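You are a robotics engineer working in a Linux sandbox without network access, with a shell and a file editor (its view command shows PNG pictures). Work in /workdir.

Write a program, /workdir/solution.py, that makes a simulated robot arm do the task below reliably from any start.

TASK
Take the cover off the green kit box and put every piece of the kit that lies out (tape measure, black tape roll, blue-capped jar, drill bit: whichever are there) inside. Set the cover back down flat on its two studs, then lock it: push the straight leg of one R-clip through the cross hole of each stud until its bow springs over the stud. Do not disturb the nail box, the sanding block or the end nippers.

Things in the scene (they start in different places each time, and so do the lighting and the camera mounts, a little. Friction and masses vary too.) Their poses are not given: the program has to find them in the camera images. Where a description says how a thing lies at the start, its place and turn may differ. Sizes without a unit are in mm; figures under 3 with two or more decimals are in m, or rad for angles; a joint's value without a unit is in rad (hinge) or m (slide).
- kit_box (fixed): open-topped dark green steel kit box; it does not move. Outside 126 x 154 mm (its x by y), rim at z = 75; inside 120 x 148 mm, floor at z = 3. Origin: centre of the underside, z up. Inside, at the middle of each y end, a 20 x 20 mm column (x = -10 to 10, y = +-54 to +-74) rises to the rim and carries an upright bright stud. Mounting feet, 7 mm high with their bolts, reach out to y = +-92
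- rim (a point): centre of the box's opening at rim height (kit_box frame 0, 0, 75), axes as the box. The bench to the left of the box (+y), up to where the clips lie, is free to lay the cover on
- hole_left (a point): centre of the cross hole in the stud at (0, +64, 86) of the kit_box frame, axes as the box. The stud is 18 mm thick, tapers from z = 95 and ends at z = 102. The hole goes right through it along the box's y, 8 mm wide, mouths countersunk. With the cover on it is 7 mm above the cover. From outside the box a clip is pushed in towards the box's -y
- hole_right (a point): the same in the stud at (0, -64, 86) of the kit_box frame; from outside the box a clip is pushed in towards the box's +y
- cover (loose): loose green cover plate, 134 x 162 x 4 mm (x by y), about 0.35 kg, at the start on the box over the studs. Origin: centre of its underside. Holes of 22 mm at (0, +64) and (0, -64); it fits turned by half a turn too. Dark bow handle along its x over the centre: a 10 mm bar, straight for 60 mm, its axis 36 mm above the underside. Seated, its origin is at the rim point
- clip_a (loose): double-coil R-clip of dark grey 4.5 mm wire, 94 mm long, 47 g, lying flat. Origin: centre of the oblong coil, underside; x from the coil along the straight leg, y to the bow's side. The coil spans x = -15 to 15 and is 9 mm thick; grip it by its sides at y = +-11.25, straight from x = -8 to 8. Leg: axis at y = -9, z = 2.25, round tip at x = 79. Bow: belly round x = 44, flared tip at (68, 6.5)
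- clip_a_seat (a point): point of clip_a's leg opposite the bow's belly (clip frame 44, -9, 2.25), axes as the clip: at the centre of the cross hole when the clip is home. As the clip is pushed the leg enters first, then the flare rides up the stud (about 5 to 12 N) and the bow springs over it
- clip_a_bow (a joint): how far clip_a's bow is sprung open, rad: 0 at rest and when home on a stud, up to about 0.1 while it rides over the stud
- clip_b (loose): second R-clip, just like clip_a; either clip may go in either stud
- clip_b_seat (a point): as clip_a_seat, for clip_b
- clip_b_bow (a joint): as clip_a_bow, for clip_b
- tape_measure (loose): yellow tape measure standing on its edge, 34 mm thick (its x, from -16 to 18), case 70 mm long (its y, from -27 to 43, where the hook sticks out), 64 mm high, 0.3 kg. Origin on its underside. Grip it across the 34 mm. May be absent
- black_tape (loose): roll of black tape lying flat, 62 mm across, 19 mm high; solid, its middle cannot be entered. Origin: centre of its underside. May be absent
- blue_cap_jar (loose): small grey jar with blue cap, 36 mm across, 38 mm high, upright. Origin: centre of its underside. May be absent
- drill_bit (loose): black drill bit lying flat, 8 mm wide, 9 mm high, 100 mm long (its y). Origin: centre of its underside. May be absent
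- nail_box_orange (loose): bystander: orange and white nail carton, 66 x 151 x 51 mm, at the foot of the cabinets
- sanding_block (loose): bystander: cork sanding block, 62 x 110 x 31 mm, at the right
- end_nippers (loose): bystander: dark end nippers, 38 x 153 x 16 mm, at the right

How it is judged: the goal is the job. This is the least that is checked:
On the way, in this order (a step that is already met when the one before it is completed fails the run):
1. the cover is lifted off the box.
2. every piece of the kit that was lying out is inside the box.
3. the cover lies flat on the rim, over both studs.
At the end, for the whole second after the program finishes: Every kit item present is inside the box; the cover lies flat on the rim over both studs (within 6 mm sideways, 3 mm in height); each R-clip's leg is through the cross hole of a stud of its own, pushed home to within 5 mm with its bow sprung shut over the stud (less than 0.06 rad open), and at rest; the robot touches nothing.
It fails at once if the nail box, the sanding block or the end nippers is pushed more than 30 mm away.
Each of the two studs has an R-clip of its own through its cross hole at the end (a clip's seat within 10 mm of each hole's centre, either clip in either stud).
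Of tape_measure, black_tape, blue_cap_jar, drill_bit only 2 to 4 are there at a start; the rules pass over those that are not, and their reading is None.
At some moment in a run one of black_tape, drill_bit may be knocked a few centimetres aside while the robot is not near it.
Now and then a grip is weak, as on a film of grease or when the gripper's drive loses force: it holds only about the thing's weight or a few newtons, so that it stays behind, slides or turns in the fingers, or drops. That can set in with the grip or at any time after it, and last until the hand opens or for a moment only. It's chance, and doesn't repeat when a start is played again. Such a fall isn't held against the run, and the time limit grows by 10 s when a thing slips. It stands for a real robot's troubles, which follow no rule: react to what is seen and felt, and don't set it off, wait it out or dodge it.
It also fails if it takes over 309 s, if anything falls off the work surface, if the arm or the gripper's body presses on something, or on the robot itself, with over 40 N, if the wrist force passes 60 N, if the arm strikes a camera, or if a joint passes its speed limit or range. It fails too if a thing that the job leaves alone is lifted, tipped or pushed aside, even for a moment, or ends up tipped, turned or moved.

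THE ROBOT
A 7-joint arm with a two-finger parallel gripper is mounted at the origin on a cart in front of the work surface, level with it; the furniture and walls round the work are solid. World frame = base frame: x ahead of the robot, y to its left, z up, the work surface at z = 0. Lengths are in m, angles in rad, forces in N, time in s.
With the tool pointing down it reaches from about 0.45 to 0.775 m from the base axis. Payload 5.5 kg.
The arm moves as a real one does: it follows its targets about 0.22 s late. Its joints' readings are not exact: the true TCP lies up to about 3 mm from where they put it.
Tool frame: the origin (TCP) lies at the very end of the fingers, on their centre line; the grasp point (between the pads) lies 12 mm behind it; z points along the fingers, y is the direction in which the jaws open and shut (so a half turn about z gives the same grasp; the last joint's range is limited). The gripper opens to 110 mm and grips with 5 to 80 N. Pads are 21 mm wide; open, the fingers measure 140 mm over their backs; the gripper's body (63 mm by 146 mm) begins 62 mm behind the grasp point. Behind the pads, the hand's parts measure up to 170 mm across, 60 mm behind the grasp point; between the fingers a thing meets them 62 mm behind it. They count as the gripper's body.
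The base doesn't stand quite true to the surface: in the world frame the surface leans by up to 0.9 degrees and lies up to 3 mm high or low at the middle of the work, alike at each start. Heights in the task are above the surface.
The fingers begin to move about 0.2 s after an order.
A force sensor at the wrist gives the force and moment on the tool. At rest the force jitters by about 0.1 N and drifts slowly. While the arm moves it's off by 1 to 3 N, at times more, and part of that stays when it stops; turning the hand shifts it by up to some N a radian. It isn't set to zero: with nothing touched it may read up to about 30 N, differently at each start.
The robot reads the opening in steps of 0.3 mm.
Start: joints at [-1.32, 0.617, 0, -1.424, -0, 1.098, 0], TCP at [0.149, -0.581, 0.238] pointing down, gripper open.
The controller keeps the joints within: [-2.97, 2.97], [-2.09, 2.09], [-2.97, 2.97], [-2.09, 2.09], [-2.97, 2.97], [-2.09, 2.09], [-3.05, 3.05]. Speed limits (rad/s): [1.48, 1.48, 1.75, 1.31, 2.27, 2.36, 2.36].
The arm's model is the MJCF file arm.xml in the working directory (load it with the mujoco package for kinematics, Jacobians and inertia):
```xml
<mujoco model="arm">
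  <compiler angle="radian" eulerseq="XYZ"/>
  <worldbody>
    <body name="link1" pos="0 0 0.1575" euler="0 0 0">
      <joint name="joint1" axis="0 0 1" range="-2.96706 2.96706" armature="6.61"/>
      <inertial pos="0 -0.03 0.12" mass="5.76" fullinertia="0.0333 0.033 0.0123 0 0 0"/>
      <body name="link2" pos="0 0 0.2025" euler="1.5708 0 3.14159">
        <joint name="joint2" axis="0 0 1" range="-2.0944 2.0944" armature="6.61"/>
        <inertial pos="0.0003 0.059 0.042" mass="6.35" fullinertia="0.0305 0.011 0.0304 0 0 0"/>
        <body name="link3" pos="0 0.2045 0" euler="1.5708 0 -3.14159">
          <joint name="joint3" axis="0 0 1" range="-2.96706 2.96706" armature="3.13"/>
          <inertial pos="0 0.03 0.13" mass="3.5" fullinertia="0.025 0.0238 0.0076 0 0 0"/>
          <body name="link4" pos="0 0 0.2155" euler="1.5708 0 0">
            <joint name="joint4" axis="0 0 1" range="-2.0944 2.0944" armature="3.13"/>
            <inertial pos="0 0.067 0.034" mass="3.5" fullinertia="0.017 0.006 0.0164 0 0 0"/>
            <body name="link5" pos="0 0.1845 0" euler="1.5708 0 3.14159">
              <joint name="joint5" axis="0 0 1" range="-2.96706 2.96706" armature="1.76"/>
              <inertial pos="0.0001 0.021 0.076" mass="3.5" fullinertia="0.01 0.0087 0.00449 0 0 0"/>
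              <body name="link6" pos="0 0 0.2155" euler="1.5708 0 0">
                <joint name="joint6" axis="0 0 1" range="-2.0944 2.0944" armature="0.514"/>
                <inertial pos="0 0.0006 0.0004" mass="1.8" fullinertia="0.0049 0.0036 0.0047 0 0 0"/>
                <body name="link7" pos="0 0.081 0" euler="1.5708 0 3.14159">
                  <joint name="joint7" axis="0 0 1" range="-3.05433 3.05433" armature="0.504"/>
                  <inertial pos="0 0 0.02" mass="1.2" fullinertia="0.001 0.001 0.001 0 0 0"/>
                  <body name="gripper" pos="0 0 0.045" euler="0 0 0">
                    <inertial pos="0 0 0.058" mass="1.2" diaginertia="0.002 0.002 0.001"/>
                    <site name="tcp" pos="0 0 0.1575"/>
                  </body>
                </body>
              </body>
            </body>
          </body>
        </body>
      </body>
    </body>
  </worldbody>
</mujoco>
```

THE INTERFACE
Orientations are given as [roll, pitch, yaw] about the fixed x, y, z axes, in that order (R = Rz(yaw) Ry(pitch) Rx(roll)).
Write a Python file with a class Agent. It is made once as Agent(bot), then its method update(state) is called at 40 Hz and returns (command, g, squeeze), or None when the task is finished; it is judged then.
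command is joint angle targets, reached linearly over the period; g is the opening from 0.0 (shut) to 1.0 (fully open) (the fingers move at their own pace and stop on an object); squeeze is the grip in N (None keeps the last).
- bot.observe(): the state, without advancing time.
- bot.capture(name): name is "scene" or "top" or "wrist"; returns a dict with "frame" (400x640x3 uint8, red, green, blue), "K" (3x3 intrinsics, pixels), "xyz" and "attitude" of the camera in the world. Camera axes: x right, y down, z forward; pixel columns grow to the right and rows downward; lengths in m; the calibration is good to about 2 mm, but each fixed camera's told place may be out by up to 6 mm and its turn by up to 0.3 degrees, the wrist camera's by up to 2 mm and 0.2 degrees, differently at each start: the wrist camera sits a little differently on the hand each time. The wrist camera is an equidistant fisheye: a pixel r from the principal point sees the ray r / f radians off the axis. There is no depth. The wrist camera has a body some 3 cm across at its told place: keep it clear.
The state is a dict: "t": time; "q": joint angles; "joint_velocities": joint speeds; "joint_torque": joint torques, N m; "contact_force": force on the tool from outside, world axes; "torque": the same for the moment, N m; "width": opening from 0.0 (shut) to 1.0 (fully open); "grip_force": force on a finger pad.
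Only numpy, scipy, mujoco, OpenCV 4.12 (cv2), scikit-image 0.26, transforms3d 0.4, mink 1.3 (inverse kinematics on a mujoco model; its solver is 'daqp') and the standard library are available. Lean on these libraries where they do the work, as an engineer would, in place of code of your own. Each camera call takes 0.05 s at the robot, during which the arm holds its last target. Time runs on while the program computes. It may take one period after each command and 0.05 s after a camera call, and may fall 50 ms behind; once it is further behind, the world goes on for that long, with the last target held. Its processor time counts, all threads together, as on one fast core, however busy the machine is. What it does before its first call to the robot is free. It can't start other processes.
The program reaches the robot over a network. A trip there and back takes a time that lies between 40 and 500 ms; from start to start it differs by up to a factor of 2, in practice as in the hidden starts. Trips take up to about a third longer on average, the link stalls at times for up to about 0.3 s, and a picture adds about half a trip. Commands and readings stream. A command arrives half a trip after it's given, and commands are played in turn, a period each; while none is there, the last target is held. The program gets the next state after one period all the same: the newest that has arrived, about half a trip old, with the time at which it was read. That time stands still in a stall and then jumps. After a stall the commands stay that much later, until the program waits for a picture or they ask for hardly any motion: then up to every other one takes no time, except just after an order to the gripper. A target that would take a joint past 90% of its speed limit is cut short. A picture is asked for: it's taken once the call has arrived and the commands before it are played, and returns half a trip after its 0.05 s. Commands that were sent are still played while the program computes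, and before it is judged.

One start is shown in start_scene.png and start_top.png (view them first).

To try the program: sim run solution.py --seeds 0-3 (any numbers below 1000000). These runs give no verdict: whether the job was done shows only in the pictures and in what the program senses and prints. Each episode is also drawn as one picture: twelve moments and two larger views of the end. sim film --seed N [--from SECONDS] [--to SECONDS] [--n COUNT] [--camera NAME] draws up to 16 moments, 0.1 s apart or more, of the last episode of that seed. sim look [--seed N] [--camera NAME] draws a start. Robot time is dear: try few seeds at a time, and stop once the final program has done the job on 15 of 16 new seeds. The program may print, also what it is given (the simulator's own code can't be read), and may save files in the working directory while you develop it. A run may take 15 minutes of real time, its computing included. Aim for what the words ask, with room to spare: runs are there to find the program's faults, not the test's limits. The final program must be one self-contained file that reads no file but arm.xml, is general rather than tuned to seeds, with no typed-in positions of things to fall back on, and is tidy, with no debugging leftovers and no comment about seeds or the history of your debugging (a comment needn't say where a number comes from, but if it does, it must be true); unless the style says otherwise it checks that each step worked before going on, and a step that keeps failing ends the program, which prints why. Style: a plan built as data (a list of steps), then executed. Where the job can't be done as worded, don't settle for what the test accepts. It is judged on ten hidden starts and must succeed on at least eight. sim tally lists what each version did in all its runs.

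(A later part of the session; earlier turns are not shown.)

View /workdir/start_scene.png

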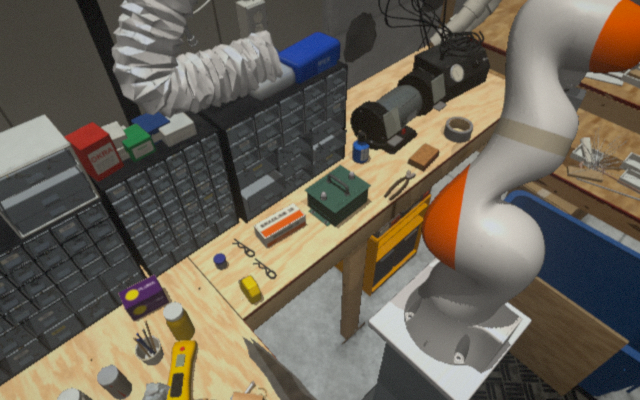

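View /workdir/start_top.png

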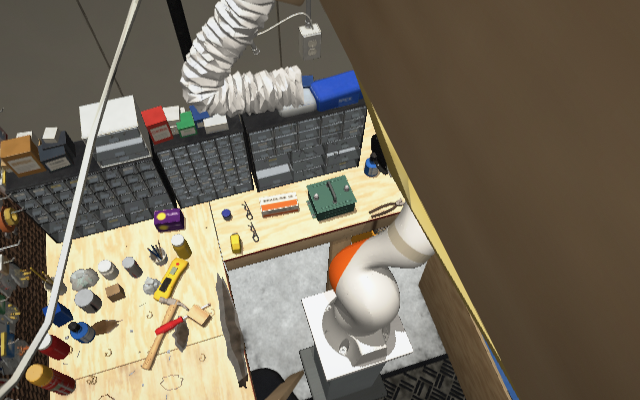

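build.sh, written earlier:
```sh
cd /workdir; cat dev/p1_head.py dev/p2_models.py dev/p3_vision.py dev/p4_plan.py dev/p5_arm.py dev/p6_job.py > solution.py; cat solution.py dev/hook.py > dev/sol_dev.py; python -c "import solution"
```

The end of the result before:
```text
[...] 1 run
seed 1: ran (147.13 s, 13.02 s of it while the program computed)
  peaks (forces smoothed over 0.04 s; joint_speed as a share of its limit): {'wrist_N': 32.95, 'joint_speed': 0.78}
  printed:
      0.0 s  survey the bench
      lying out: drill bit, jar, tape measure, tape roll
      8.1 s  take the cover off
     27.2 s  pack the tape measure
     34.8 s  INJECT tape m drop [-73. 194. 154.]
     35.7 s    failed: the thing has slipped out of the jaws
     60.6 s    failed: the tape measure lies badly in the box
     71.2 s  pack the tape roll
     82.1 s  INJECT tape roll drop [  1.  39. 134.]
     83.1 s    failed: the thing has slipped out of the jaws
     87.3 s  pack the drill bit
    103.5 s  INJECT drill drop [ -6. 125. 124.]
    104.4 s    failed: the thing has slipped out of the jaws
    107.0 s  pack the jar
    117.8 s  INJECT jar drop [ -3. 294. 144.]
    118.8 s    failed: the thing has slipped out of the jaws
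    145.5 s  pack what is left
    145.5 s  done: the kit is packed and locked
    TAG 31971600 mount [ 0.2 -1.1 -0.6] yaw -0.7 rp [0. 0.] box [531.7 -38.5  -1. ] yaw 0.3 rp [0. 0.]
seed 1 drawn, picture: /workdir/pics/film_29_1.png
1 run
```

```bash
cd /workdir && cat dev/build.sh && wc -l dev/p*.py && cat dev/p1_head.py dev/p2_models.py
```

```bash
cd /workdir && cat dev/p3_vision.py
```

```bash
cd /workdir && cat dev/p4_plan.py dev/p5_arm.py
```

```bash
cd /workdir && head -c 29000 dev/p6_job.py
```

```bash
cd /workdir && tail -c +29001 dev/p6_job.py; cat dev/inject.py dev/hook.py dev/show.py; sim tally
```

```text
cd /workdir; cat dev/p1_head.py dev/p2_models.py dev/p3_vision.py dev/p4_plan.py dev/p5_arm.py dev/p6_job.py > solution.py; cat solution.py dev/hook.py > dev/sol_dev.py; python -c "import solution"
mk(){ (cat dev/sol_dev.py dev/inject.py; echo "$2") > dev/test_$1.py; }
mk cover "keep('survey','cover'); FAULTS=[('cover',lambda p,J:p[1]>60,'drop'),('cover',lambda p,J:p[1]<30 and p[2]>110 and 'on' in CUR[0].split(),'drop')]
CUR=['']; _rep=Agent.report
def rep(s,t):
    if not t.startswith(' '): CUR[0]=t
    _rep(s,t)
Agent.report=rep"
mk hang "keep('survey','lock'); FAULTS=[('clip',lambda p,J:-124<p[1]<-100 and p[2]<90,'drop'),('clip',lambda p,J:100<p[1]<135 and p[2]<95 and J.locks,5.0)]"
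mk fall "keep('survey','lock'); FAULTS=[('clip',lambda p,J:p[1]<-140 and p[2]<95,'drop'),('clip',lambda p,J:p[1]<165 and 70<p[2]<100 and J.locks and abs(heading(J.arm.pose))>1.2,'drop')]"
mk items "keep('survey','cover off','pack'); FAULTS=[('tape m',lambda p,J:p[1]<200 and p[2]>100,'drop'),('tape roll',lambda p,J:p[1]<40 and p[2]>80,'drop'),('drill',lambda p,J:p[1]<130 and p[2]>80,'drop'),('jar',lambda p,J:p[1]<300 and p[2]>80,'drop')]"
   105 dev/p1_head.py
   168 dev/p2_models.py
   298 dev/p3_vision.py
   218 dev/p4_plan.py
   145 dev/p5_arm.py
   691 dev/p6_job.py
    15 dev/plot.py
    11 dev/probe0.py
    49 dev/probe1.py
    46 dev/probe2.py
   385 dev/probe3.py
  2131 total
"""Pack the kit box, put its cover back on and lock it with two R-clips.

Things are found by fitting their outlines to the wrist camera's pictures. Grasps and
resting places are chosen on a height map. PLAN lists the steps; each one checks its own
result and is tried again when it fails.
"""
import copy
import itertools
from dataclasses import dataclass, replace
from functools import cached_property

import cv2
import mink
import mujoco
import numpy as np
from scipy.spatial.transform import Rotation

cv2.setNumThreads(1)

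MM = 1e-3
DEG = np.pi / 180
PERIOD = 0.025


class StepFailed(Exception):
    """A step did not do what it should have."""


class Dropped(StepFailed):
    """What the hand held has gone from between the pads."""


class Blocked(StepFailed):
    """There is no room for the fingers round a thing."""


# ---------------------------------------------------------------- geometry

def frame(xyz=(0, 0, 0), yaw=0.0, pitch=0.0, roll=0.0):
    """A 4 x 4 pose."""
    pose = np.eye(4)
    pose[:3, :3] = Rotation.from_euler('xyz', [roll, pitch, yaw]).as_matrix()
    pose[:3, 3] = xyz
    return pose


def apply(poses, points):
    """Points moved by one pose, or by each of a stack of poses."""
    moved = np.asarray(points, float) @ np.swapaxes(poses[..., :3, :3], -1, -2)
    return moved + (poses[:3, 3] if poses.ndim == 2 else poses[:, None, :3, 3])


def shifted(pose, offset):
    return frame(offset) @ pose


def raised(pose, height):
    return shifted(pose, (0, 0, height))


def heading(pose):
    return np.arctan2(pose[..., 1, 0], pose[..., 0, 0])


def tilt(pose):
    return np.arccos(np.clip(pose[2, 2], -1, 1))


def wrap(angle, period=2 * np.pi):
    return (angle + period / 2) % period - period / 2


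def ramp(value, zero, one):
    return np.clip((value - zero) / (one - zero), 0, 1)


def block(x, y, z):
    """Corners of a box, from three pairs of limits in mm."""
    return np.array(list(itertools.product(x, y, z))) * MM


def post(rings, x=0.0, y=0.0, sides=24):
    """Corners of an upright round body, from (radius, height) pairs in mm."""
    angles = np.arange(sides) * 2 * np.pi / sides
    return np.array([(x + r * np.cos(a), y + r * np.sin(a), z) for r, z in rings for a in angles]) * MM


def wire(path, radius):
    """Convex pieces of a round wire along a path, in mm."""
    ball = post([(radius * np.cos(a), radius * np.sin(a)) for a in np.array([-60, -25, 0, 25, 60]) * DEG], sides=10)
    path = np.array(path) * MM
    return [np.vstack([a + ball, b + ball]) for a, b in zip(path, path[1:])]


def level_points(part, z, spacing=4 * MM, filled=True):
    """Points at height z on the outline of a convex part seen from above, and inside it."""
    ring = part[cv2.convexHull(part[:, :2].astype(np.float32), returnPoints=False)[:, 0], :2]
    ring = np.vstack([np.linspace(a, b, int(np.linalg.norm(b - a) / spacing) + 1, endpoint=False)
                      for a, b in zip(ring, np.roll(ring, -1, axis=0))])
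    if filled:
        middle = ring.mean(axis=0)
        ring = np.vstack([ring, middle] + [middle + (ring[::2] - middle) * share for share in (0.35, 0.7)])
    return np.column_stack([ring, np.full(len(ring), z)])


# ---------------------------------------------------------------- the things

@dataclass(frozen=True, eq=False)
class Shape:
    """A thing in one way of lying: convex parts in a frame on its underside, z up."""
    colour: str                     # the View.cue that its parts show up in
    parts: list
    extras: tuple = ()              # parts of another colour
    period: float = 2 * np.pi       # turn about z after which it looks the same; 0: any turn
    hollow: float = 0.0             # radius of a middle of another colour
    grip_width: float = 0.0         # the jaws shut along y
    grip_heights: tuple = ()        # of the finger tips, the best first
    grip_shifts: tuple = (0.0,)     # along x, the best first
    grip_leans: tuple = (0, 8, -8, 16, -16, 24, -24, 32, -32)     # degrees, about y
    squeeze: float = 16.0           # low, so that a thing that meets something slides in the jaws

    @cached_property
    def corners(self):
        return np.vstack(self.parts)

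    @cached_property
    def height(self):
        return self.corners[:, 2].max()

    @cached_property
    def underside(self):
        return np.vstack([level_points(part, part[:, 2].min()) for part in [*self.parts, *self.extras]])

    def solids(self, pose):
        return [apply(pose, part) for part in [*self.parts, *self.extras]]

    def turned(self, pose, **changes):
        return replace(self, parts=[apply(pose, part) for part in self.parts],
                       extras=tuple(apply(pose, part) for part in self.extras), **changes)


@dataclass
class Thing:
    shape: Shape
    pose: np.ndarray

    def solids(self):
        return self.shape.solids(self.pose)


def clip_parts(with_bow=True):
    leg = [(-4, -9, 2.25), (76.75, -9, 2.25)]
    bow = [(x, y, 2.25) for x, y in [(8, 9), (13, 6.8), (27, -2.6), (32, -3.4), (35, -2.5), (39, 1.5),
                                     (44, 3), (49, 1.5), (55.5, -3.8), (68, 6.5)]]
    end = [(3.75 + 9 * np.cos(a), 9 * np.sin(a)) for a in np.linspace(-90, 90, 5) * DEG]
    coil = [(s * x, s * y, 4.5) for s in (1, -1) for x, y in end]
    sides = [block((-6, 6), (y - 2, y + 2), (0, 9)) for y in (-9, 9)]
    return wire(leg, 2.25) + wire(coil + coil[:1], 2.25) + sides + (wire(bow, 2.25) if with_bow else [])


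def tape_measure_case():
    """Here x runs along the case, from its middle towards the hook."""
    side = np.array([(-35, 6), (-29.5, 0), (32, 0), (35, 31), (15.5, 61), (-20.5, 63), (-35, 45)])
    face = (0, 32) + (side - (0, 32)) * 0.8
    return np.array([(x, y, z) for ring, half in ((side, 12.8), (face, 17)) for x, z in ring for y in (-half, half)]) * MM


TAPE_MEASURE = Shape('yellow', [tape_measure_case()], extras=(block((35, 51), (-11, 11), (0, 6)),),
                     grip_width=34 * MM, grip_heights=(30 * MM, 38 * MM, 46 * MM),
                     grip_shifts=(-3 * MM, -8 * MM, 16 * MM, -13 * MM), squeeze=18.0)
TAPE_ROLL = Shape('dark', [post([(30.5, 0), (30.5, 18)])], period=0, hollow=20 * MM,
                  grip_width=62 * MM, grip_heights=(6 * MM, 10 * MM))
JAR = Shape('blue', [post([(17.5, 31), (17.5, 38)])], extras=(post([(17.5, 0), (17.5, 31)]),), period=0,
            grip_width=36 * MM, grip_heights=(14 * MM, 20 * MM, 26 * MM))
WHOLE_JAR = replace(JAR, colour='jar', parts=[post([(16.5, 0), (17.5, 38)])], extras=())
DRILL_BIT = Shape('dark', wire([(-46, 0, 4.5), (46, 0, 4.5)], 4), period=np.pi,
                  grip_width=8 * MM, grip_heights=(1.5 * MM,), grip_leans=(0, 8, -8, 16, -16, 24, -24),
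                  grip_shifts=tuple(np.array([0, -10, 10, -20, 20, -30, 30, -38, 38]) * MM), squeeze=22.0)
CLIP = Shape('dark', clip_parts(), grip_width=22.5 * MM, grip_heights=(0.7 * MM,),
             grip_leans=(0, 5, -5, 10, -10), squeeze=22.0)
TURN_OVER = frame((0, 0, 9 * MM), roll=np.pi)
CLIP_OVER = CLIP.turned(TURN_OVER)
WITHOUT_BOW = {CLIP: Shape('dark', clip_parts(False)), CLIP_OVER: Shape('dark', clip_parts(False)).turned(TURN_OVER)}
LEG_AXIS = {CLIP: np.array([0, -9, 2.25]) * MM, CLIP_OVER: np.array([0, 9, 6.75]) * MM}
LEG_END = np.array([76.75, 0, 0]) * MM      # centre of the leg's round end, along its axis
LEG_SEAT = np.array([44, 0, 0]) * MM
# In pictures the cover's edge stands 2 mm proud of the plate's stated size.
COVER = Shape('green', [np.vstack([block((-69, 69), (-83, 83), (0, 1.7)), block((-67, 67), (-81, 81), (0, 4))])],
              extras=(block((-42, 42), (-6, 6), (4, 41)),), period=np.pi,
              grip_width=10 * MM, grip_heights=(17 * MM,), grip_leans=(0, 8, -8, 16, -16))
# The nail box is known by the orange stripe on its top, and its frame is under that.
NAIL_BOX = Shape('orange', [block((-13, 13), (-70.5, 70.5), (50.4, 50.5))],
                 extras=(block((-17.5, 50), (-76, 76), (0, 51)),))

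# Each thing's ways of lying: as at the start, then as it may after a fall.
KIT = {
    'tape measure': [TAPE_MEASURE] + [
        TAPE_MEASURE.turned(frame((0, s * 32 * MM, 17 * MM), roll=s * np.pi / 2), hollow=22 * MM,
                            grip_width=63 * MM, grip_heights=(8 * MM, 14 * MM), grip_shifts=(-3 * MM, -8 * MM))
        for s in (1, -1)],
    'tape roll': [TAPE_ROLL],
    'drill bit': [DRILL_BIT],
    'jar': [JAR, WHOLE_JAR, WHOLE_JAR.turned(frame((-19 * MM, 0, 17.5 * MM), pitch=np.pi / 2),
                                             period=np.pi, grip_heights=(8 * MM,))],
}
CLIPS = {'clip a': [CLIP, CLIP_OVER], 'clip b': [CLIP, CLIP_OVER]}
SHAPES = {**KIT, **CLIPS, 'cover': [COVER], 'nail box': [NAIL_BOX]}

RIM, HOLE_HEIGHT, STUD_Y = 75 * MM, 86 * MM, 64 * MM
STUDS = {s: Shape('steel', [post([(9, 79), (9, 95), (5, 102)], y=s * STUD_Y / MM)]) for s in (1, -1)}
BOX = Shape('green', [block((-63, 63), (-77, 77), (0, 3))]
            + [block((s * 60, s * 63), (-77, 77), (0, 75)) for s in (1, -1)]
            + [block((-63, 63), (s * 74, s * 77), (0, 75)) for s in (1, -1)]
            + [block((-10, 10), (s * 54, s * 74), (0, 75)) for s in (1, -1)]
            + [block((-46, 46), (s * 77, s * 92), (0, 7)) for s in (1, -1)],
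            extras=tuple(stud.parts[0] for stud in STUDS.values()))

# The work cell's fixed furniture, which the hand keeps out of (world frame).
BENCH_EDGE, SIDE_BENCH = 0.38, 0.405      # the bench starts at this x, but runs on towards the robot left of this y
FLOOR = block((150, BENCH_EDGE / MM - 3), (-450, SIDE_BENCH / MM), (-1, 0))
FURNITURE = [
    block((606, 660), (75, 200), (0, 125)),         # open drawer
    block((626, 660), (-190, -80), (0, 125)),       # drawer ajar
    post([(26, 0), (26, 130)], 459, 529),           # can
    post([(48, 0), (48, 175)], 465, 625),           # cup of pens
    np.vstack([block((558, 575), (518, 630), (0, 70)), block((620, 640), (508, 630), (0, 70))]),  # carton
    block((250, 425), (535, 680), (0, 45)),         # meter
    post([(32, 0), (32, 120)], 600, -290),          # bottle
    block((510, 750), (-450, -325), (0, 200)),      # grinder
]

# The hand frame has its origin at the TCP, x to the camera's side, y along the jaws and z up the hand.
TOOL_IN_HAND = np.diag([-1.0, 1, -1, 1])
OPENING = 0.11
CAMERA_BODY = post([(10, 122), (17, 130), (17, 146), (10, 154)], 73, -7)
FLANGE = post([(60, 160), (60, 225)])
WRIST_HEIGHT = 0.2835


def hand_parts(width):
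    half = width / 2 / MM
    fingers = [block((-10.5, 10.5), (s * half, s * (half + 15)), (0, 74)) for s in (1, -1)]
    feet = [block((-15, 15), (s * half, s * (half + 30.5)), (59, 90)) for s in (1, -1)]
    return fingers + feet + [block((-31.5, 31.5), (-73, 73), (72, 160))]


def hand_points(width):
    """Points on the underside and the sides of the hand, its camera and the arm's flange."""
    points = []
    for part in hand_parts(width) + [CAMERA_BODY]:
        low, high = part[:, 2].min(), part[:, 2].max()
        points.append(level_points(part, low, 4 * MM if low < 0.06 else 7 * MM))
        points += [level_points(part, z, 12 * MM, filled=False) for z in np.linspace(low, high, 4)[1:]]
    return np.vstack(points + [FLANGE])


def within_reach(hands):
    """Whether the elbow and the last joint can take up these hand poses (..., 4, 4)."""
    wrists = hands[..., :3, 3] + WRIST_HEIGHT * hands[..., :3, 2]
    span = np.linalg.norm(wrists - (0, 0, 0.36), axis=-1)
    twist = np.arctan2(hands[..., 1, 0], hands[..., 0, 0]) - np.arctan2(wrists[..., 1], wrists[..., 0])
    return (span > 0.42) & (span < 0.80) & (np.abs(twist) < 2.85)


def cabinet_gap(hands, points):
    """Least distance in x from the cabinets' fronts to the wrist and the points (..., n, 3), for each hand pose."""
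    wrists = hands[..., :3, 3] + WRIST_HEIGHT * hands[..., :3, 2]
    sideways = np.abs(wrists[..., 1]) / np.linalg.norm(wrists[..., :2], axis=-1)
    wrists[..., 0] += np.maximum(0.08, 0.062 + 0.06 * sideways)
    points = np.concatenate([points, wrists[..., None, :]], axis=-2)
    return (np.where(points[..., 1] < 0.215, 0.638, 0.654) - points[..., 0]).min(axis=-1)
```

```text
# ---------------------------------------------------------------- vision

GOOD_FIT = 0.6      # share of an outline that has to be found


class View:
    """A wrist picture, undistorted, with the places of the camera and the hand."""
    K = np.array([[400.0, 0, 500], [0, 400, 290], [0, 0, 1]])
    SIZE = (1000, 520)

    def __init__(self, shot, hand, width):
        maps = cv2.fisheye.initUndistortRectifyMap(shot['K'], np.zeros(4), np.eye(3), self.K, self.SIZE, cv2.CV_32FC1)
        self.image = cv2.remap(shot['frame'].astype(np.float32), *maps, cv2.INTER_CUBIC).clip(0)
        self.filled = cv2.remap(np.ones(shot['frame'].shape[:2], np.float32), *maps, cv2.INTER_LINEAR) > 0.99
        self.axes = Rotation.from_euler('xyz', shot['attitude']).as_matrix()
        self.centre = np.array(shot['xyz'])
        self.hand, self.width = hand, width
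        self.cues = {}
        self.clear = self.filled
        self.clear = self.without([apply(hand, part.clip(max=0.1)) for part in hand_parts(width)]).clear

    def corrected(self, mount):
        """The same view with the camera moved by `mount`, a pose in the hand's frame."""
        view, change = copy.copy(self), self.hand @ mount @ np.linalg.inv(self.hand)
        view.centre, view.axes = apply(change, self.centre), change[:3, :3] @ self.axes
        return view

    def project(self, points):
        rays = (points - self.centre) @ self.axes @ self.K.T
        return rays[..., :2] / np.maximum(rays[..., 2:], 1e-3)

    def paint(self, parts):
        """Mask of the pixels that convex parts cover."""
        return paint([self.project(part) for part in parts], self.SIZE)

    def without(self, parts):
        """The same view with the pixels that these parts cover left out."""
        view = copy.copy(self)
        view.clear = self.clear & (cv2.dilate(self.paint(parts), np.ones((7, 7), np.uint8)) == 0)
        return view

    def in_hand_frame(self):
        """The same view in the hand's frame, with the hand itself left in."""
        view = copy.copy(self)
        view.centre = apply(np.linalg.inv(self.hand), self.centre)
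        view.axes = self.hand[:3, :3].T @ self.axes
        view.clear = self.filled
        return view

    def share_seen(self, points):
        return sample(self.clear.astype(np.float32), self.project(points)[:, None]).mean()

    def cue(self, colour):
        """How much each pixel looks like `colour`, 0 to 1, in light or shadow."""
        if colour not in self.cues:
            r, g, b = cv2.split(cv2.GaussianBlur(self.image, (0, 0), 0.8))

            def excess(p, q):
                return (p - q) / (p + q + 6)

            if colour == 'green':
                cue = ramp(excess(g, r), 0.03, 0.09) * ramp(excess(g, b), -0.02, 0.02) * ramp(g, 215, 195)
            elif colour == 'yellow':
                cue = ramp(excess(g, b), 0.30, 0.45) * ramp(excess(r, g), 0.25, 0.18)
            elif colour == 'orange':
                cue = ramp(excess(r, g), 0.18, 0.28)
            elif colour == 'blue':
                cue = ramp(excess(b, np.maximum(r, g)), 0.12, 0.22)
            elif colour == 'grey':
                cue = ramp(excess(r, b), 0.18, 0.10) * (1 - self.cue('green'))
            elif colour == 'steel':
                cue = self.cue('grey') * ramp(r, 20, 35)
            elif colour == 'pale':
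                cue = ramp(excess(r, b), 0.4, 0.0)
            elif colour == 'black':
                cue = -np.log(r + 8)
            elif colour == 'jar':
                cue = np.maximum(self.cue('blue'), self.cue('grey') * ramp(r, 170, 130))
            elif colour == 'dim':
                cue = 1 - r / (cv2.morphologyEx(r, cv2.MORPH_CLOSE, np.ones((41, 41), np.uint8)) + 1)
            else:
                dim = self.cue('dim')
                cue = np.maximum.reduce([self.cue('grey') * ramp(r, 130, 90),
                                         ramp(dim, 0.3, 0.45) * ramp(excess(r, b), 0.24, 0.18),
                                         ramp(dim, 0.7, 0.8) * ramp(r, 60, 40)])
                # Glare tints dark things like shadows; where nothing is plainly dark, contrast alone has to do.
                plain = cv2.dilate(ramp(cue, 0.6, 0.9), np.ones((11, 11), np.uint8))
                cue = np.maximum(cue, ramp(dim, 0.32, 0.48) * (1 - plain))
                cue = cue * (1 - self.cue('green')) * (1 - self.cue('blue'))
            self.cues[colour] = cue.astype(np.float32)
        return self.cues[colour]


def paint(outlines, size):
    mask = np.zeros(size[::-1], np.uint8)
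    for points in outlines:
        hull = cv2.convexHull(np.round(points.clip(-1e4, 1e4) * 16).astype(np.int32))
        cv2.fillConvexPoly(mask, hull, 1, shift=4)
    return mask


def sample(image, pixels):
    """Bilinear look-up at an (n, m, 2) array of pixels."""
    return cv2.remap(image, pixels.astype(np.float32), None, cv2.INTER_LINEAR)


def outline(view, parts):
    """Points on the silhouette of convex parts, and its outward normals in the picture."""
    points, normals = [], []
    for part in parts:
        pixels = view.project(part)
        start = cv2.convexHull(pixels.astype(np.float32), returnPoints=False)[:, 0]
        end = np.roll(start, -1)
        along = pixels[end] - pixels[start]
        length = np.hypot(*along.T) + 1e-9
        reach = np.cumsum(length)
        steps = np.arange(1, min(reach[-1], 4000), 2.5)
        edge = np.searchsorted(reach, steps)
        share = 1 - (reach[edge] - steps) / length[edge]
        points.append(part[start[edge]] + share[:, None] * (part[end[edge]] - part[start[edge]]))
        normals.append((along[:, ::-1] * (1, -1) / length[:, None])[edge])
    points, normals = np.vstack(points), np.vstack(normals)
    free = (view.clear & (view.paint(parts) == 0)).astype(np.float32)
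    keep = sample(free, (view.project(points) + 3 * normals)[:, None])[:, 0] > 0.99
    keep &= sample(view.clear.astype(np.float32), view.project(points)[:, None])[:, 0] > 0.99
    return points[keep], normals[keep]


def find_edges(view, colour, pixels, normals, reach):
    """Offsets along the normals to where `colour` ends, and how plain each such edge is."""
    offsets = np.arange(-reach - 2, reach + 2.1, 0.5)
    across = pixels[:, None] + offsets[None, :, None] * normals[:, None]
    cue = sample(view.cue(colour), across)
    drop = (cue[:, :-8] - cue[:, 8:]).clip(0, 1)
    slope = np.linalg.norm(np.gradient(sample(view.image, across), axis=1), axis=2)[:, 4:-4]
    offsets = offsets[4:-4]
    best = np.argmax(drop * np.sqrt(slope) * (1 - 0.4 * np.abs(offsets) / reach), axis=1)
    near = slope ** 2 * (np.abs(offsets - offsets[best, None]) < 1.6)
    return near @ offsets / (near.sum(1) + 1e-6), drop[np.arange(len(best)), best]


def fit(views, shape, pose, freedom, reaches=(10, 6, 4, 3, 3)):
    """Move `pose` until the shape's outline lies on the edges in the views.

    `freedom` says how far the pose may be out: three lengths, then three angles, in world axes.
    Returns the pose and the share of the visible outline that was found in place.
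    """
    freedom = np.asarray(freedom, float)
    pose, moved, support = pose.copy(), np.zeros(6), 0.0
    for reach in reaches:
        rows, gaps, strengths = [], [], []
        for view in views:
            points, normals = outline(view, [apply(pose, part) for part in shape.parts])
            if len(points) < 10:
                continue
            pixels = view.project(points)
            gap, strength = find_edges(view, shape.colour, pixels, normals, reach)
            pull = np.stack([((view.project(points + 1e-5 * axis) - pixels) * normals).sum(1) / 1e-5
                             for axis in np.eye(3)], axis=1)
            rows.append(np.hstack([pull, np.cross(points - pose[:3, 3], pull)]) * freedom)
            gaps.append(gap)
            strengths.append(strength)
        if not rows:
            return pose, 0.0
        rows, gaps, strengths = np.vstack(rows), np.hstack(gaps), np.hstack(strengths)
        step = np.zeros(6)
        for scale in (reach, reach / 2, reach / 4, reach / 4):
            weighted = rows.T * (0.2 * strengths ** 2 / (1 + ((gaps - rows @ step) / scale) ** 2))
            step = np.linalg.solve(weighted @ rows + np.eye(6), weighted @ gaps - moved)
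        moved += step
        pose[:3, 3] += (step * freedom)[:3]
        pose[:3, :3] = Rotation.from_rotvec((step * freedom)[3:]).as_matrix() @ pose[:3, :3]
        support = np.mean((strengths > 0.3) & (np.abs(gaps - rows @ step) < 2))
    return pose, support


def search(view, shape, area, level):
    """Score and pose of the best match at height `level` with its middle in area = (x0, x1, y0, y1)."""
    low, high = shape.corners.min(axis=0), shape.corners.max(axis=0)
    middle, size = (low + high) / 2, high - low
    cell = np.clip(min(size[:2]) / 22, 1 * MM, 2.5 * MM)
    plane = level + middle[2]
    half = int((np.hypot(*size[:2]) + size[2]) / 2 / cell) + 6
    xs = np.arange(area[0] - half * cell, area[1] + (half + 1) * cell, cell)
    ys = np.arange(area[2] - half * cell, area[3] + (half + 1) * cell, cell)
    pixels = view.project(np.stack(np.broadcast_arrays(xs[None], ys[:, None], plane), axis=2))
    seen = sample(np.where(view.clear, view.cue(shape.colour) - 0.5, 0).astype(np.float32), pixels)
    centre = np.array([np.mean(area[:2]), np.mean(area[2:]), plane])

    def stamp(parts):
        rays = [part - view.centre for part in parts]
        onto = [view.centre + ray * (plane - view.centre[2]) / ray[:, 2:] for ray in rays]
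        return paint([(points - centre)[:, :2] / cell + half for points in onto], (2 * half + 1,) * 2)

    found = []
    for yaw in np.arange(0, shape.period or 1e-3, 7.5 * DEG):
        pose = frame(centre, yaw) @ frame(-middle)
        body = stamp([apply(pose, part) for part in shape.parts])
        halo = cv2.dilate(body, np.ones((7, 7), np.uint8)) - body
        if shape.hollow:
            body = body * (1 - stamp([apply(pose, post([(shape.hollow / MM, high[2] / MM)]))]))
        template = (body / body.sum() - halo / halo.sum()).astype(np.float32)
        _, score, _, (i, j) = cv2.minMaxLoc(cv2.matchTemplate(seen, template, cv2.TM_CCORR))
        found.append((score, frame((xs[i + half], ys[j + half], plane), yaw) @ frame(-middle)))
    return max(found, key=lambda pair: pair[0])


def around(point, radius):
    return point[0] - radius, point[0] + radius, point[1] - radius, point[1] + radius


def middle_of(shape, pose):
    return apply(pose, (shape.corners.min(axis=0) + shape.corners.max(axis=0)) / 2)


def freedom_of(shape, height=0.0, tip=0.0):
    return (10 * MM, 10 * MM, height, tip, tip, 0.2 if shape.period else 0)


def pale_extras(views, shape, pose):
    """How much paler than their surroundings the shape's extra parts look."""
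    total = 0.0
    for view in views:
        free = view.clear & (view.cue(shape.colour) < 0.1)
        extras = view.paint([apply(pose, part) for part in shape.extras])
        inside, outside = free & (extras > 0), free & (cv2.dilate(extras, np.ones((21, 21), np.uint8)) > extras)
        if inside.sum() > 30 and outside.sum() > 30:
            total += view.cue('pale')[inside].mean() - view.cue('pale')[outside].mean()
    return total


def find(views, shapes, area, level):
    """The Thing that one of the shapes fits best in the views, or None. `level(xy)` is the ground's height."""
    best, best_support = None, GOOD_FIT
    for shape, view in itertools.product(shapes, views):
        for _ in range(2):
            score, pose = search(view, shape, area, level((np.mean(area[:2]), np.mean(area[2:]))))
            if score < 0.25:
                break
            middle = middle_of(shape, pose)
            score, pose = search(view, shape, around(middle, 15 * MM), level(middle))
            poses = [pose, pose @ frame(yaw=np.pi)] if shape.colour == 'yellow' else [pose]
            fits = [fit(views, shape, pose, freedom_of(shape), (8, 5, 3, 3)) for pose in poses]
            pose, support = max(fits, key=lambda pair: pair[1] + (2 * pale_extras(views, shape, pair[0]) if len(fits) > 1 else 0))
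            if score > 0.4 and support > best_support:
                best, best_support = Thing(shape, pose), support
            if best_support > 0.9:
                return best
            view = view.without([apply(pose, part) for part in shape.parts])
    return best


def find_in_hole(view, shape, hole, shorts):
    """A clip that hangs in a hole, tried at these distances short of home: its pose and its distance, or None."""
    best, best_support = None, 0.55
    bow_side = -np.sign(LEG_AXIS[shape][1])
    for short, roll in itertools.product(shorts, np.array([25, 5, 45, -15]) * DEG):
        pivot = frame(-(LEG_AXIS[shape] + LEG_SEAT + (short, 0, 0)))
        sagging = hole @ frame(yaw=4 * DEG * bow_side, pitch=-10 * DEG, roll=-roll * bow_side)
        pose, support = fit([view], shape.turned(pivot), sagging, (2 * MM, 2 * MM, 0.5 * MM, 0.15, 0.15, 0.1), (10, 7, 5, 3, 3))
        off = apply(np.linalg.inv(hole), pose[:3, 3])
        if support > best_support and abs(off[1]) < 3.5 * MM:
            best, best_support = (pose @ pivot, short - off[0]), support
        if best_support > 0.85:
            break
    return best


def dark_patch(view, area, height):
    """A convex part of the given height round whatever looks dark on the bench in the area, or None."""
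    xs, ys = np.arange(*area[:2], MM), np.arange(*area[2:], MM)
    cells = np.stack(np.broadcast_arrays(xs[None], ys[:, None], height / 2), axis=2)
    dark = (sample(view.cue('dim') * view.clear, view.project(cells)) > 0.3).astype(np.uint8)
    points = cells[cv2.morphologyEx(dark, cv2.MORPH_OPEN, np.ones((4, 4), np.uint8)) > 0]
    if len(points) < 50:
        return None
    ring = points[cv2.convexHull(points[:, :2].astype(np.float32), returnPoints=False)[:, 0]]
    return np.vstack([ring * (1, 1, 0), ring * (1, 1, 2)])


def mount_shift(views):
    """How far the camera sits from its told place, in the hand frame, going by the finger pads."""
    half = views[0].width / 2 / MM
    # Seen from the camera's told place, the pads lie on average 2.5 mm short of the TCP.
    pads = Shape('black', [block((-10.5, 10.5), (s * half, s * (half + 3)), (2.5, 26.5)) for s in (1, -1)])
    pose, support = fit([view.in_hand_frame() for view in views], pads, np.eye(4), [2 * MM] * 3 + [0] * 3)
    if support < 0.5:
        raise StepFailed('the finger pads cannot be made out')
    return frame(-pose[:3, 3])


def mount_turn(views, thing):
    """The turn about the hand's axis that makes two views, side by side in y, agree on a thing's place."""
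    first, second = (fit([view], thing.shape, thing.pose, freedom_of(thing.shape))[0] for view in views)
    turn = (first - second)[0, 3] / (views[1].hand - views[0].hand)[1, 3]
    return frame(yaw=np.clip(turn, -1.5 * DEG, 1.5 * DEG))
```

```text
# ---------------------------------------------------------------- choosing grasps and places

MARGINS = {7 * MM: 0.0, 4 * MM: 0.5, 2.5 * MM: 1.2, 1.5 * MM: 2.5}     # room to the sides, and its cost
EASY_GRASP = 3.5    # above this cost a thing is nudged first, if it can be
RELEASE_GAP = 2.5 * MM


class HeightMap:
    """Heights of convex parts over the bench, in 1 mm cells."""
    CORNER, SIZE, NOTHING = np.array([0.25, -0.45]), (500, 1150), -1.0

    def __init__(self, parts):
        heights = np.full(self.SIZE[::-1], self.NOTHING, np.float32)
        for part in sorted(parts, key=lambda part: part[:, 2].max()):
            cells = np.round((part[:, :2] - self.CORNER) / MM * 16).astype(np.int32)
            cv2.fillConvexPoly(heights, cv2.convexHull(cells), float(part[:, 2].max()), shift=4)
        self.grown = {0: heights}

    def under(self, points, margin):
        """The greatest height within `margin` of each point."""
        radius = int(margin / MM)
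        if radius not in self.grown:
            disc = cv2.getStructuringElement(cv2.MORPH_ELLIPSE, (2 * radius + 1,) * 2)
            self.grown[radius] = cv2.dilate(self.grown[0], disc)
        cells = np.rint((points[..., :2] - self.CORNER) / MM).astype(int).clip(0, np.array(self.SIZE) - 1)
        return self.grown[radius][cells[..., 1], cells[..., 0]]

    def lift(self, points, margin):
        """How far each set of points (..., n, 3) has to rise to be clear; negative if it is."""
        return (self.under(points, margin) + margin - points[..., 2]).max(axis=-1)


@dataclass
class Grasp:
    cost: float
    hand: np.ndarray
    opening: float


def cabinet_cost(hands, points):
    gap = cabinet_gap(hands, points)
    return np.where(gap > 4 * MM, 2 * ramp(gap, 14 * MM, 4 * MM), np.inf)


def choose_grasps(thing, heights):
    """The best free grasp for each way of holding the thing, the cheapest first."""
    shape, grasps = thing.shape, []
    if shape in LEG_AXIS:
        turns = [0.0]
    else:
        turns = np.arange(0, 2 * np.pi, np.pi if shape.period else 15 * DEG)
    openings = {margin: shape.grip_width + 2 * (margin + 1.5 * MM) for margin in MARGINS}
    points = {margin: hand_points(opening) for margin, opening in openings.items()}
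    for (i, height), (j, shift), lean in itertools.product(enumerate(shape.grip_heights),
                                                           enumerate(shape.grip_shifts), shape.grip_leans):
        tips = frame((shift, 0, height + 10.5 * MM * abs(np.sin(lean * DEG))))
        hands = np.array([thing.pose @ tips @ frame(yaw=turn, pitch=-lean * DEG) for turn in turns])
        base = abs(lean) / 12 + 0.3 * (i + j) + 0.4 * np.abs(heading(hands))
        options = []
        for margin, penalty in MARGINS.items():
            placed = apply(hands, points[margin])
            free = within_reach(hands) & (heights.lift(placed, margin) < 0)
            costs = np.where(free, base + penalty + cabinet_cost(hands, placed), np.inf)
            options.append(Grasp(costs.min(), hands[costs.argmin()], openings[margin]))
        grasps.append(min(options, key=lambda grasp: grasp.cost))
    return sorted((grasp for grasp in grasps if grasp.cost < np.inf), key=lambda grasp: grasp.cost)


def choose_rest(shape, in_hand, poses, costs, heights, ceiling):
    """The best of `poses` to let a held thing go at: its cost, the thing's pose there, and the hand's.

    A thing may be laid on another, as long as its underside stays below `ceiling`.
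    """
    points = hand_points(shape.grip_width + 2 * RELEASE_GAP)
    hands = poses @ np.linalg.inv(in_hand)
    best = (np.inf, None, None)
    ground = poses[:, 2, 3]
    bearing = np.maximum(heights.under(apply(poses, 0.35 * shape.underside[::4]), 0).min(axis=1), ground)
    undersides = apply(poses, shape.underside)
    for margin, penalty in MARGINS.items():
        rest = np.maximum(heights.under(undersides, margin).max(axis=1), ground)
        total = costs + penalty + (rest - ground) / (20 * MM) + 2 * (rest - bearing > 2 * MM)
        tried = np.flatnonzero((rest <= ceiling) & within_reach(hands) & (total < best[0]))
        tried = tried[np.argsort(total[tried])]
        for start in range(0, len(tried), 200):
            some = tried[start:start + 200]
            if total[some[0]] > best[0]:
                break
            placed = apply(hands[some], points)
            placed[..., 2] += (rest - ground)[some, None]
            fall = heights.lift(placed, margin).clip(0)
            full = np.where(fall < 30 * MM, total[some] + fall / (8 * MM) + cabinet_cost(hands[some], placed), np.inf)
            k, pick = full.argmin(), some[full.argmin()]
            if full[k] < best[0]:
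                rise = rest[pick] - ground[pick]
                best = (full[k], raised(poses[pick], rise), raised(hands[pick], rise + fall[k]))
    return best


def pose_grid(xs, ys, z, yaws):
    grid = np.array(list(itertools.product(xs, ys, yaws)))
    poses = np.tile(np.eye(4), (len(grid), 1, 1))
    poses[:, :3, :3] = Rotation.from_euler('z', grid[:, 2:]).as_matrix()
    poses[:, :2, 3], poses[:, 2, 3] = grid[:, :2], z
    return poses


def rest_in_box(shape, in_hand, box, heights, right_at_end=False):
    """A place on the box's floor or on what is in it, towards an end so as to leave room."""
    turns = np.arange(4) * np.pi / 2 + (0 if shape.period else heading(in_hand))
    poses = pose_grid(np.arange(-45, 46, 3) * MM, np.arange(-56, 57, 2) * MM, 3.1 * MM, turns)
    inside = (np.abs(apply(poses, np.vstack(shape.solids(np.eye(4))))[..., :2]) < (0.059, 0.073)).all(axis=(1, 2))
    off_centre = np.abs(poses[:, 1, 3])
    keep = inside & (off_centre > (0.03 if right_at_end else -1))
    poses = poses[keep]
    costs = (0.04 - off_centre[keep]).clip(0) / 0.04 + 0.2 * np.abs(heading(box @ poses @ np.linalg.inv(in_hand)))
    # Laid high up, the long drill bit could tip and stick out over the rim.
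    ceiling = 38 * MM if shape is DRILL_BIT else RIM - shape.height - 4 * MM
    return choose_rest(shape, in_hand, box @ poses, costs, heights, box[2, 3] + ceiling)


def rest_on_bench(shape, in_hand, box, level, heights):
    """A free place on the bench to the left of the box, away from the edge."""
    xs = np.arange(BENCH_EDGE + 0.035, 0.52, 6 * MM)
    ys = box[1, 3] + (np.arange(0.14, 0.3, 5 * MM) if shape is COVER else np.arange(0.17, 0.5, 12 * MM))
    poses = pose_grid(xs, ys, 0, np.arange(-180, 180, 10) * DEG)
    hands = poses @ np.linalg.inv(in_hand)
    turn = np.abs(heading(hands))
    poses, turn = poses[turn < 100 * DEG], turn[turn < 100 * DEG]
    poses[:, 2, 3] = level(poses[:, :2, 3])
    rim = apply(poses, level_points(shape.corners, 0, 12 * MM, filled=False))
    crowding = sum(heights.under(rim, margin).max(axis=1) > 0 for margin in (12 * MM, 18 * MM))
    costs = turn + 0.5 * crowding + 1.5 * ramp(poses[:, 0, 3], BENCH_EDGE + 0.07, BENCH_EDGE + 0.03) + 2 * poses[:, 1, 3]
    free = heights.under(rim, 0).max(axis=1) < 0
    return choose_rest(shape, in_hand, poses[free], costs[free], heights, poses[free, 2, 3] + 0.1 * MM)


def pushes(shape):
    """Ways to push a thing along the bench: a heading and the point pushed at, in its own frame."""
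    if shape in LEG_AXIS:
        # A clip is drawn back by its coil, which stands higher than its wires.
        return [(np.pi + swerve * DEG, np.array([14, side, 6]) * MM) for swerve in (0, 15, -15) for side in (0, 4, -4)]
    found = []
    for angle in np.arange(0, 2 * np.pi, np.pi if shape is DRILL_BIT else 90 * DEG if shape.period else 30 * DEG):
        way = np.array([np.cos(angle), np.sin(angle), 0])
        found += [(angle, way * (shape.underside @ way).min() + side * np.cross((0, 0, 1), way) + (0, 0, 3 * MM))
                  for side in np.array([0, 6, -6]) * MM]
    return found


def choose_nudge(thing, heights):
    """A stroke of the shut finger tips that takes a hemmed-in thing to where it can be gripped.

    Returns the hand's poses at the start and the end and the thing's pose after it, or None.
    """
    shape, points, gap = thing.shape, hand_points(0), 5 * MM
    itself = HeightMap([] if shape in LEG_AXIS else thing.solids())
    best, goals = (np.inf, None), {}

    def free_goal(way):
        for distance in np.arange(20, 71, 10) * MM:
            path = np.array([shifted(thing.pose, share * distance * way) for share in np.linspace(0.3, 1, 8)])
            end = middle_of(shape, path[-1])
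            if end[0] < BENCH_EDGE + 0.03 or heights.lift(apply(path, shape.underside), 1.5 * MM).max() > 0:
                break
            grasps = choose_grasps(Thing(shape, path[-1]), heights)
            if grasps and grasps[0].cost < EASY_GRASP - 1:
                return distance, grasps[0].cost
        return None

    for angle, point in pushes(shape):
        way = (thing.pose @ frame(yaw=angle))[:3, 0]
        for quarter, lean in itertools.product(range(4), np.array([0, 12, -12, 24, -24]) * DEG):
            ahead = (15 if quarter % 2 else 10.5) * MM + gap
            tips = thing.pose @ frame(point, angle) @ frame((-ahead, 0, 10.5 * MM * abs(np.sin(lean))))
            start = tips @ frame(yaw=quarter * np.pi / 2, pitch=-lean)
            placed = apply(start, points)
            if not within_reach(start) or max(heights.lift(placed, 1.5 * MM), itself.lift(placed, 1.5 * MM)) > 0:
                continue
            if angle not in goals:
                goals[angle] = free_goal(way)
            if goals[angle] is None:
                break
            distance, cost = goals[angle]
            hands = np.array([shifted(start, share * (distance + gap) * way) for share in np.linspace(0, 1, 8)])
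            placed = apply(hands, points)
            cost += min((penalty for margin, penalty in MARGINS.items() if heights.lift(placed, margin).max() < 0), default=np.inf)
            cost += cabinet_cost(hands, placed).max() + 3 * abs(lean) + 0.4 * abs(heading(start)) + 10 * distance
            if cost < best[0] and within_reach(hands).all():
                best = (cost, (start, hands[-1], shifted(thing.pose, distance * way)))
    return best[1]


class Bench:
    """The bench's plane, refined with each height that is seen or felt."""

    def __init__(self):
        self.plane = np.zeros(3)
        self.spread = np.diag([3 * MM, 1 * DEG, 1 * DEG]) ** 2

    @staticmethod
    def terms(xy):
        xy = np.asarray(xy)[..., :2] - (0.5, 0.15)
        return np.concatenate([np.ones_like(xy[..., :1]), xy], axis=-1)

    def height(self, xy):
        return self.terms(xy) @ self.plane

    def doubt(self, xy):
        return np.sqrt(self.terms(xy) @ self.spread @ self.terms(xy))

    def note(self, point, error):
        terms = self.terms(point)
        gain = self.spread @ terms / (self.doubt(point) ** 2 + error ** 2)
        self.plane = self.plane + gain * (point[2] - self.height(point))
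        self.spread = self.spread - np.outer(gain, terms @ self.spread)


# ---------------------------------------------------------------- the arm

def coordinates(pose):
    """x, y, z, yaw, pitch, roll."""
    return np.concatenate([pose[:3, 3], Rotation.from_matrix(pose[:3, :3]).as_euler('xyz')[::-1]])


def pose_between(start, goal, share, inward=0.0):
    """A pose on the way between two sets of coordinates, on a path that bows by `inward` towards the robot."""
    place = start + share * (goal - start)
    return frame(place[:3] - (inward * np.sin(np.pi * share), 0, 0), *place[3:])


class Arm:
    """Motions as generators, which yield once for each command. Poses are the hand frame's."""
    OVERLOAD = 25.0

    def __init__(self):
        model = mujoco.MjModel.from_xml_path('arm.xml')
        self.configuration = mink.Configuration(model)
        self.reaching = mink.FrameTask('tcp', 'site', position_cost=1.0, orientation_cost=0.3)
        self.elbow_up = mink.PostureTask(model, cost=np.array([0, 0, 0.02, 0, 0, 0, 0]))
        self.elbow_up.set_target(np.zeros(7))
        self.limits = [mink.ConfigurationLimit(model, min_distance_from_limits=0.015)]
        self.state = self.joints = self.pose = None
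        self.opening, self.squeeze = OPENING, 20.0
        self.least_width = None     # while a thing is held, the width below which it has gone

    def read(self, state):
        self.state = state
        if self.joints is None:
            self.joints = np.array(state['q'])
            self.pose = self.pose_at(self.joints)

    def command(self):
        return self.joints, self.opening / OPENING, self.squeeze

    @property
    def width(self):
        return self.state['width'] * OPENING

    @property
    def force(self):
        return np.array(self.state['contact_force'])

    @property
    def measured(self):
        return self.pose_at(self.state['q'])

    def pose_at(self, joints):
        self.configuration.update(joints)
        return self.configuration.get_transform_frame_to_world('tcp', 'site').as_matrix() @ TOOL_IN_HAND

    def aim(self, pose):
        self.configuration.update(self.joints)
        self.reaching.set_target(mink.SE3.from_matrix(pose @ TOOL_IN_HAND))
        for _ in range(2):
            step = mink.solve_ik(self.configuration, [self.reaching, self.elbow_up], 1.0, 'daqp', 1e-6, limits=self.limits)
            self.configuration.integrate_inplace(step, 1.0)
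        if np.linalg.norm(self.reaching.compute_error(self.configuration)[:3]) > 2 * MM:
            raise StepFailed('the pose is out of reach')
        self.joints, self.pose = self.configuration.q.copy(), pose

    def tick(self):
        yield
        if self.least_width is not None and self.width < self.least_width:
            self.least_width = None
            raise Dropped('the thing has slipped out of the jaws')

    def wait(self, seconds):
        for _ in range(round(seconds / PERIOD)):
            yield from self.tick()

    def arrived(self, since):
        """Whether the arm is at the target it has had since that time, or as near as its load lets it be."""
        behind = np.abs(self.state['q'] - self.joints).max()
        still = self.state['t'] > since + 0.6 and np.abs(self.state['joint_velocities']).max() < 0.005
        return behind < 3e-4 or (still and behind < 6e-3) or self.state['t'] > since + 2.5

    def settle(self):
        since = self.state['t']
        while not self.arrived(since):
            yield from self.tick()

    def move(self, goal, speed=0.3, inward=0.0, limit=OVERLOAD):
        """A smooth move. If the force on the hand changes by more than `limit` it backs off and fails."""
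        start, end = coordinates(self.pose), coordinates(goal)
        length, turn = np.linalg.norm((end - start)[:3]) + abs(inward), np.linalg.norm((end - start)[3:])
        if length < 0.01 * MM and turn < 1e-4:
            return
        swing = turn + length / 0.45    # the last joint also makes up for the first one's turning
        seconds = max(1.57 * length / speed, 2.0 * np.sqrt(length), 1.57 * swing / 1.7, np.sqrt(turn), 0.15)
        unloaded = self.force
        for phase in np.linspace(0, np.pi, int(seconds / PERIOD) + 2)[1:]:
            self.aim(pose_between(start, end, (1 - np.cos(phase)) / 2, inward))
            yield from self.tick()
            if np.linalg.norm(self.force - unloaded) > limit:
                way = (end - start)[:3] / max(length, 1 * MM)
                yield from self.move(shifted(self.measured, -2 * MM * way), speed=1.0, limit=np.inf)
                raise StepFailed('the hand has run into something')

    def creep(self, way, distance, speed, stop):
        """Go along `way` at a steady speed. Returns the measured pose at which stop() held, or None."""
        start, gone, since = self.pose, 0.0, self.state['t']
        while not stop():
            if gone < distance:
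                gone, since = min(gone + speed * PERIOD, distance), self.state['t']
                self.aim(shifted(start, gone * np.asarray(way)))
            elif self.arrived(since):
                return None
            yield from self.tick()
        self.aim(self.measured)
        return self.pose

    def lower_until_touch(self, distance, speed, force):
        yield from self.settle()
        unloaded = self.force[2]
        return (yield from self.creep((0, 0, -1), distance, speed, lambda: self.force[2] - unloaded > force))

    def open(self, width):
        self.least_width, self.opening = None, min(width, OPENING)
        for _ in range(round(2.0 / PERIOD)):
            if abs(self.width - self.opening) < 0.8 * MM:
                break
            yield

    def grip(self, width, squeeze, play=3 * MM):
        """Shut gently on a thing of the given width, and check that it is there and firmly held."""
        self.squeeze = squeeze
        while self.opening > width - 4 * MM:
            self.opening = max(self.opening - 0.05 * PERIOD, 0)
            yield
        self.opening, firm = 0.0, 0
        for _ in range(round(1.5 / PERIOD)):
            yield
            firm = firm + 1 if self.state['grip_force'] > 0.7 * squeeze else 0
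            if firm >= 6:
                break
        if abs(self.width - width) > 4 * MM:
            raise StepFailed(f'the jaws have shut to {self.width / MM:.1f} mm, not {width / MM:.1f} mm')
        if not firm:
            raise StepFailed('the grip is weak')
        self.least_width = self.width - play
```

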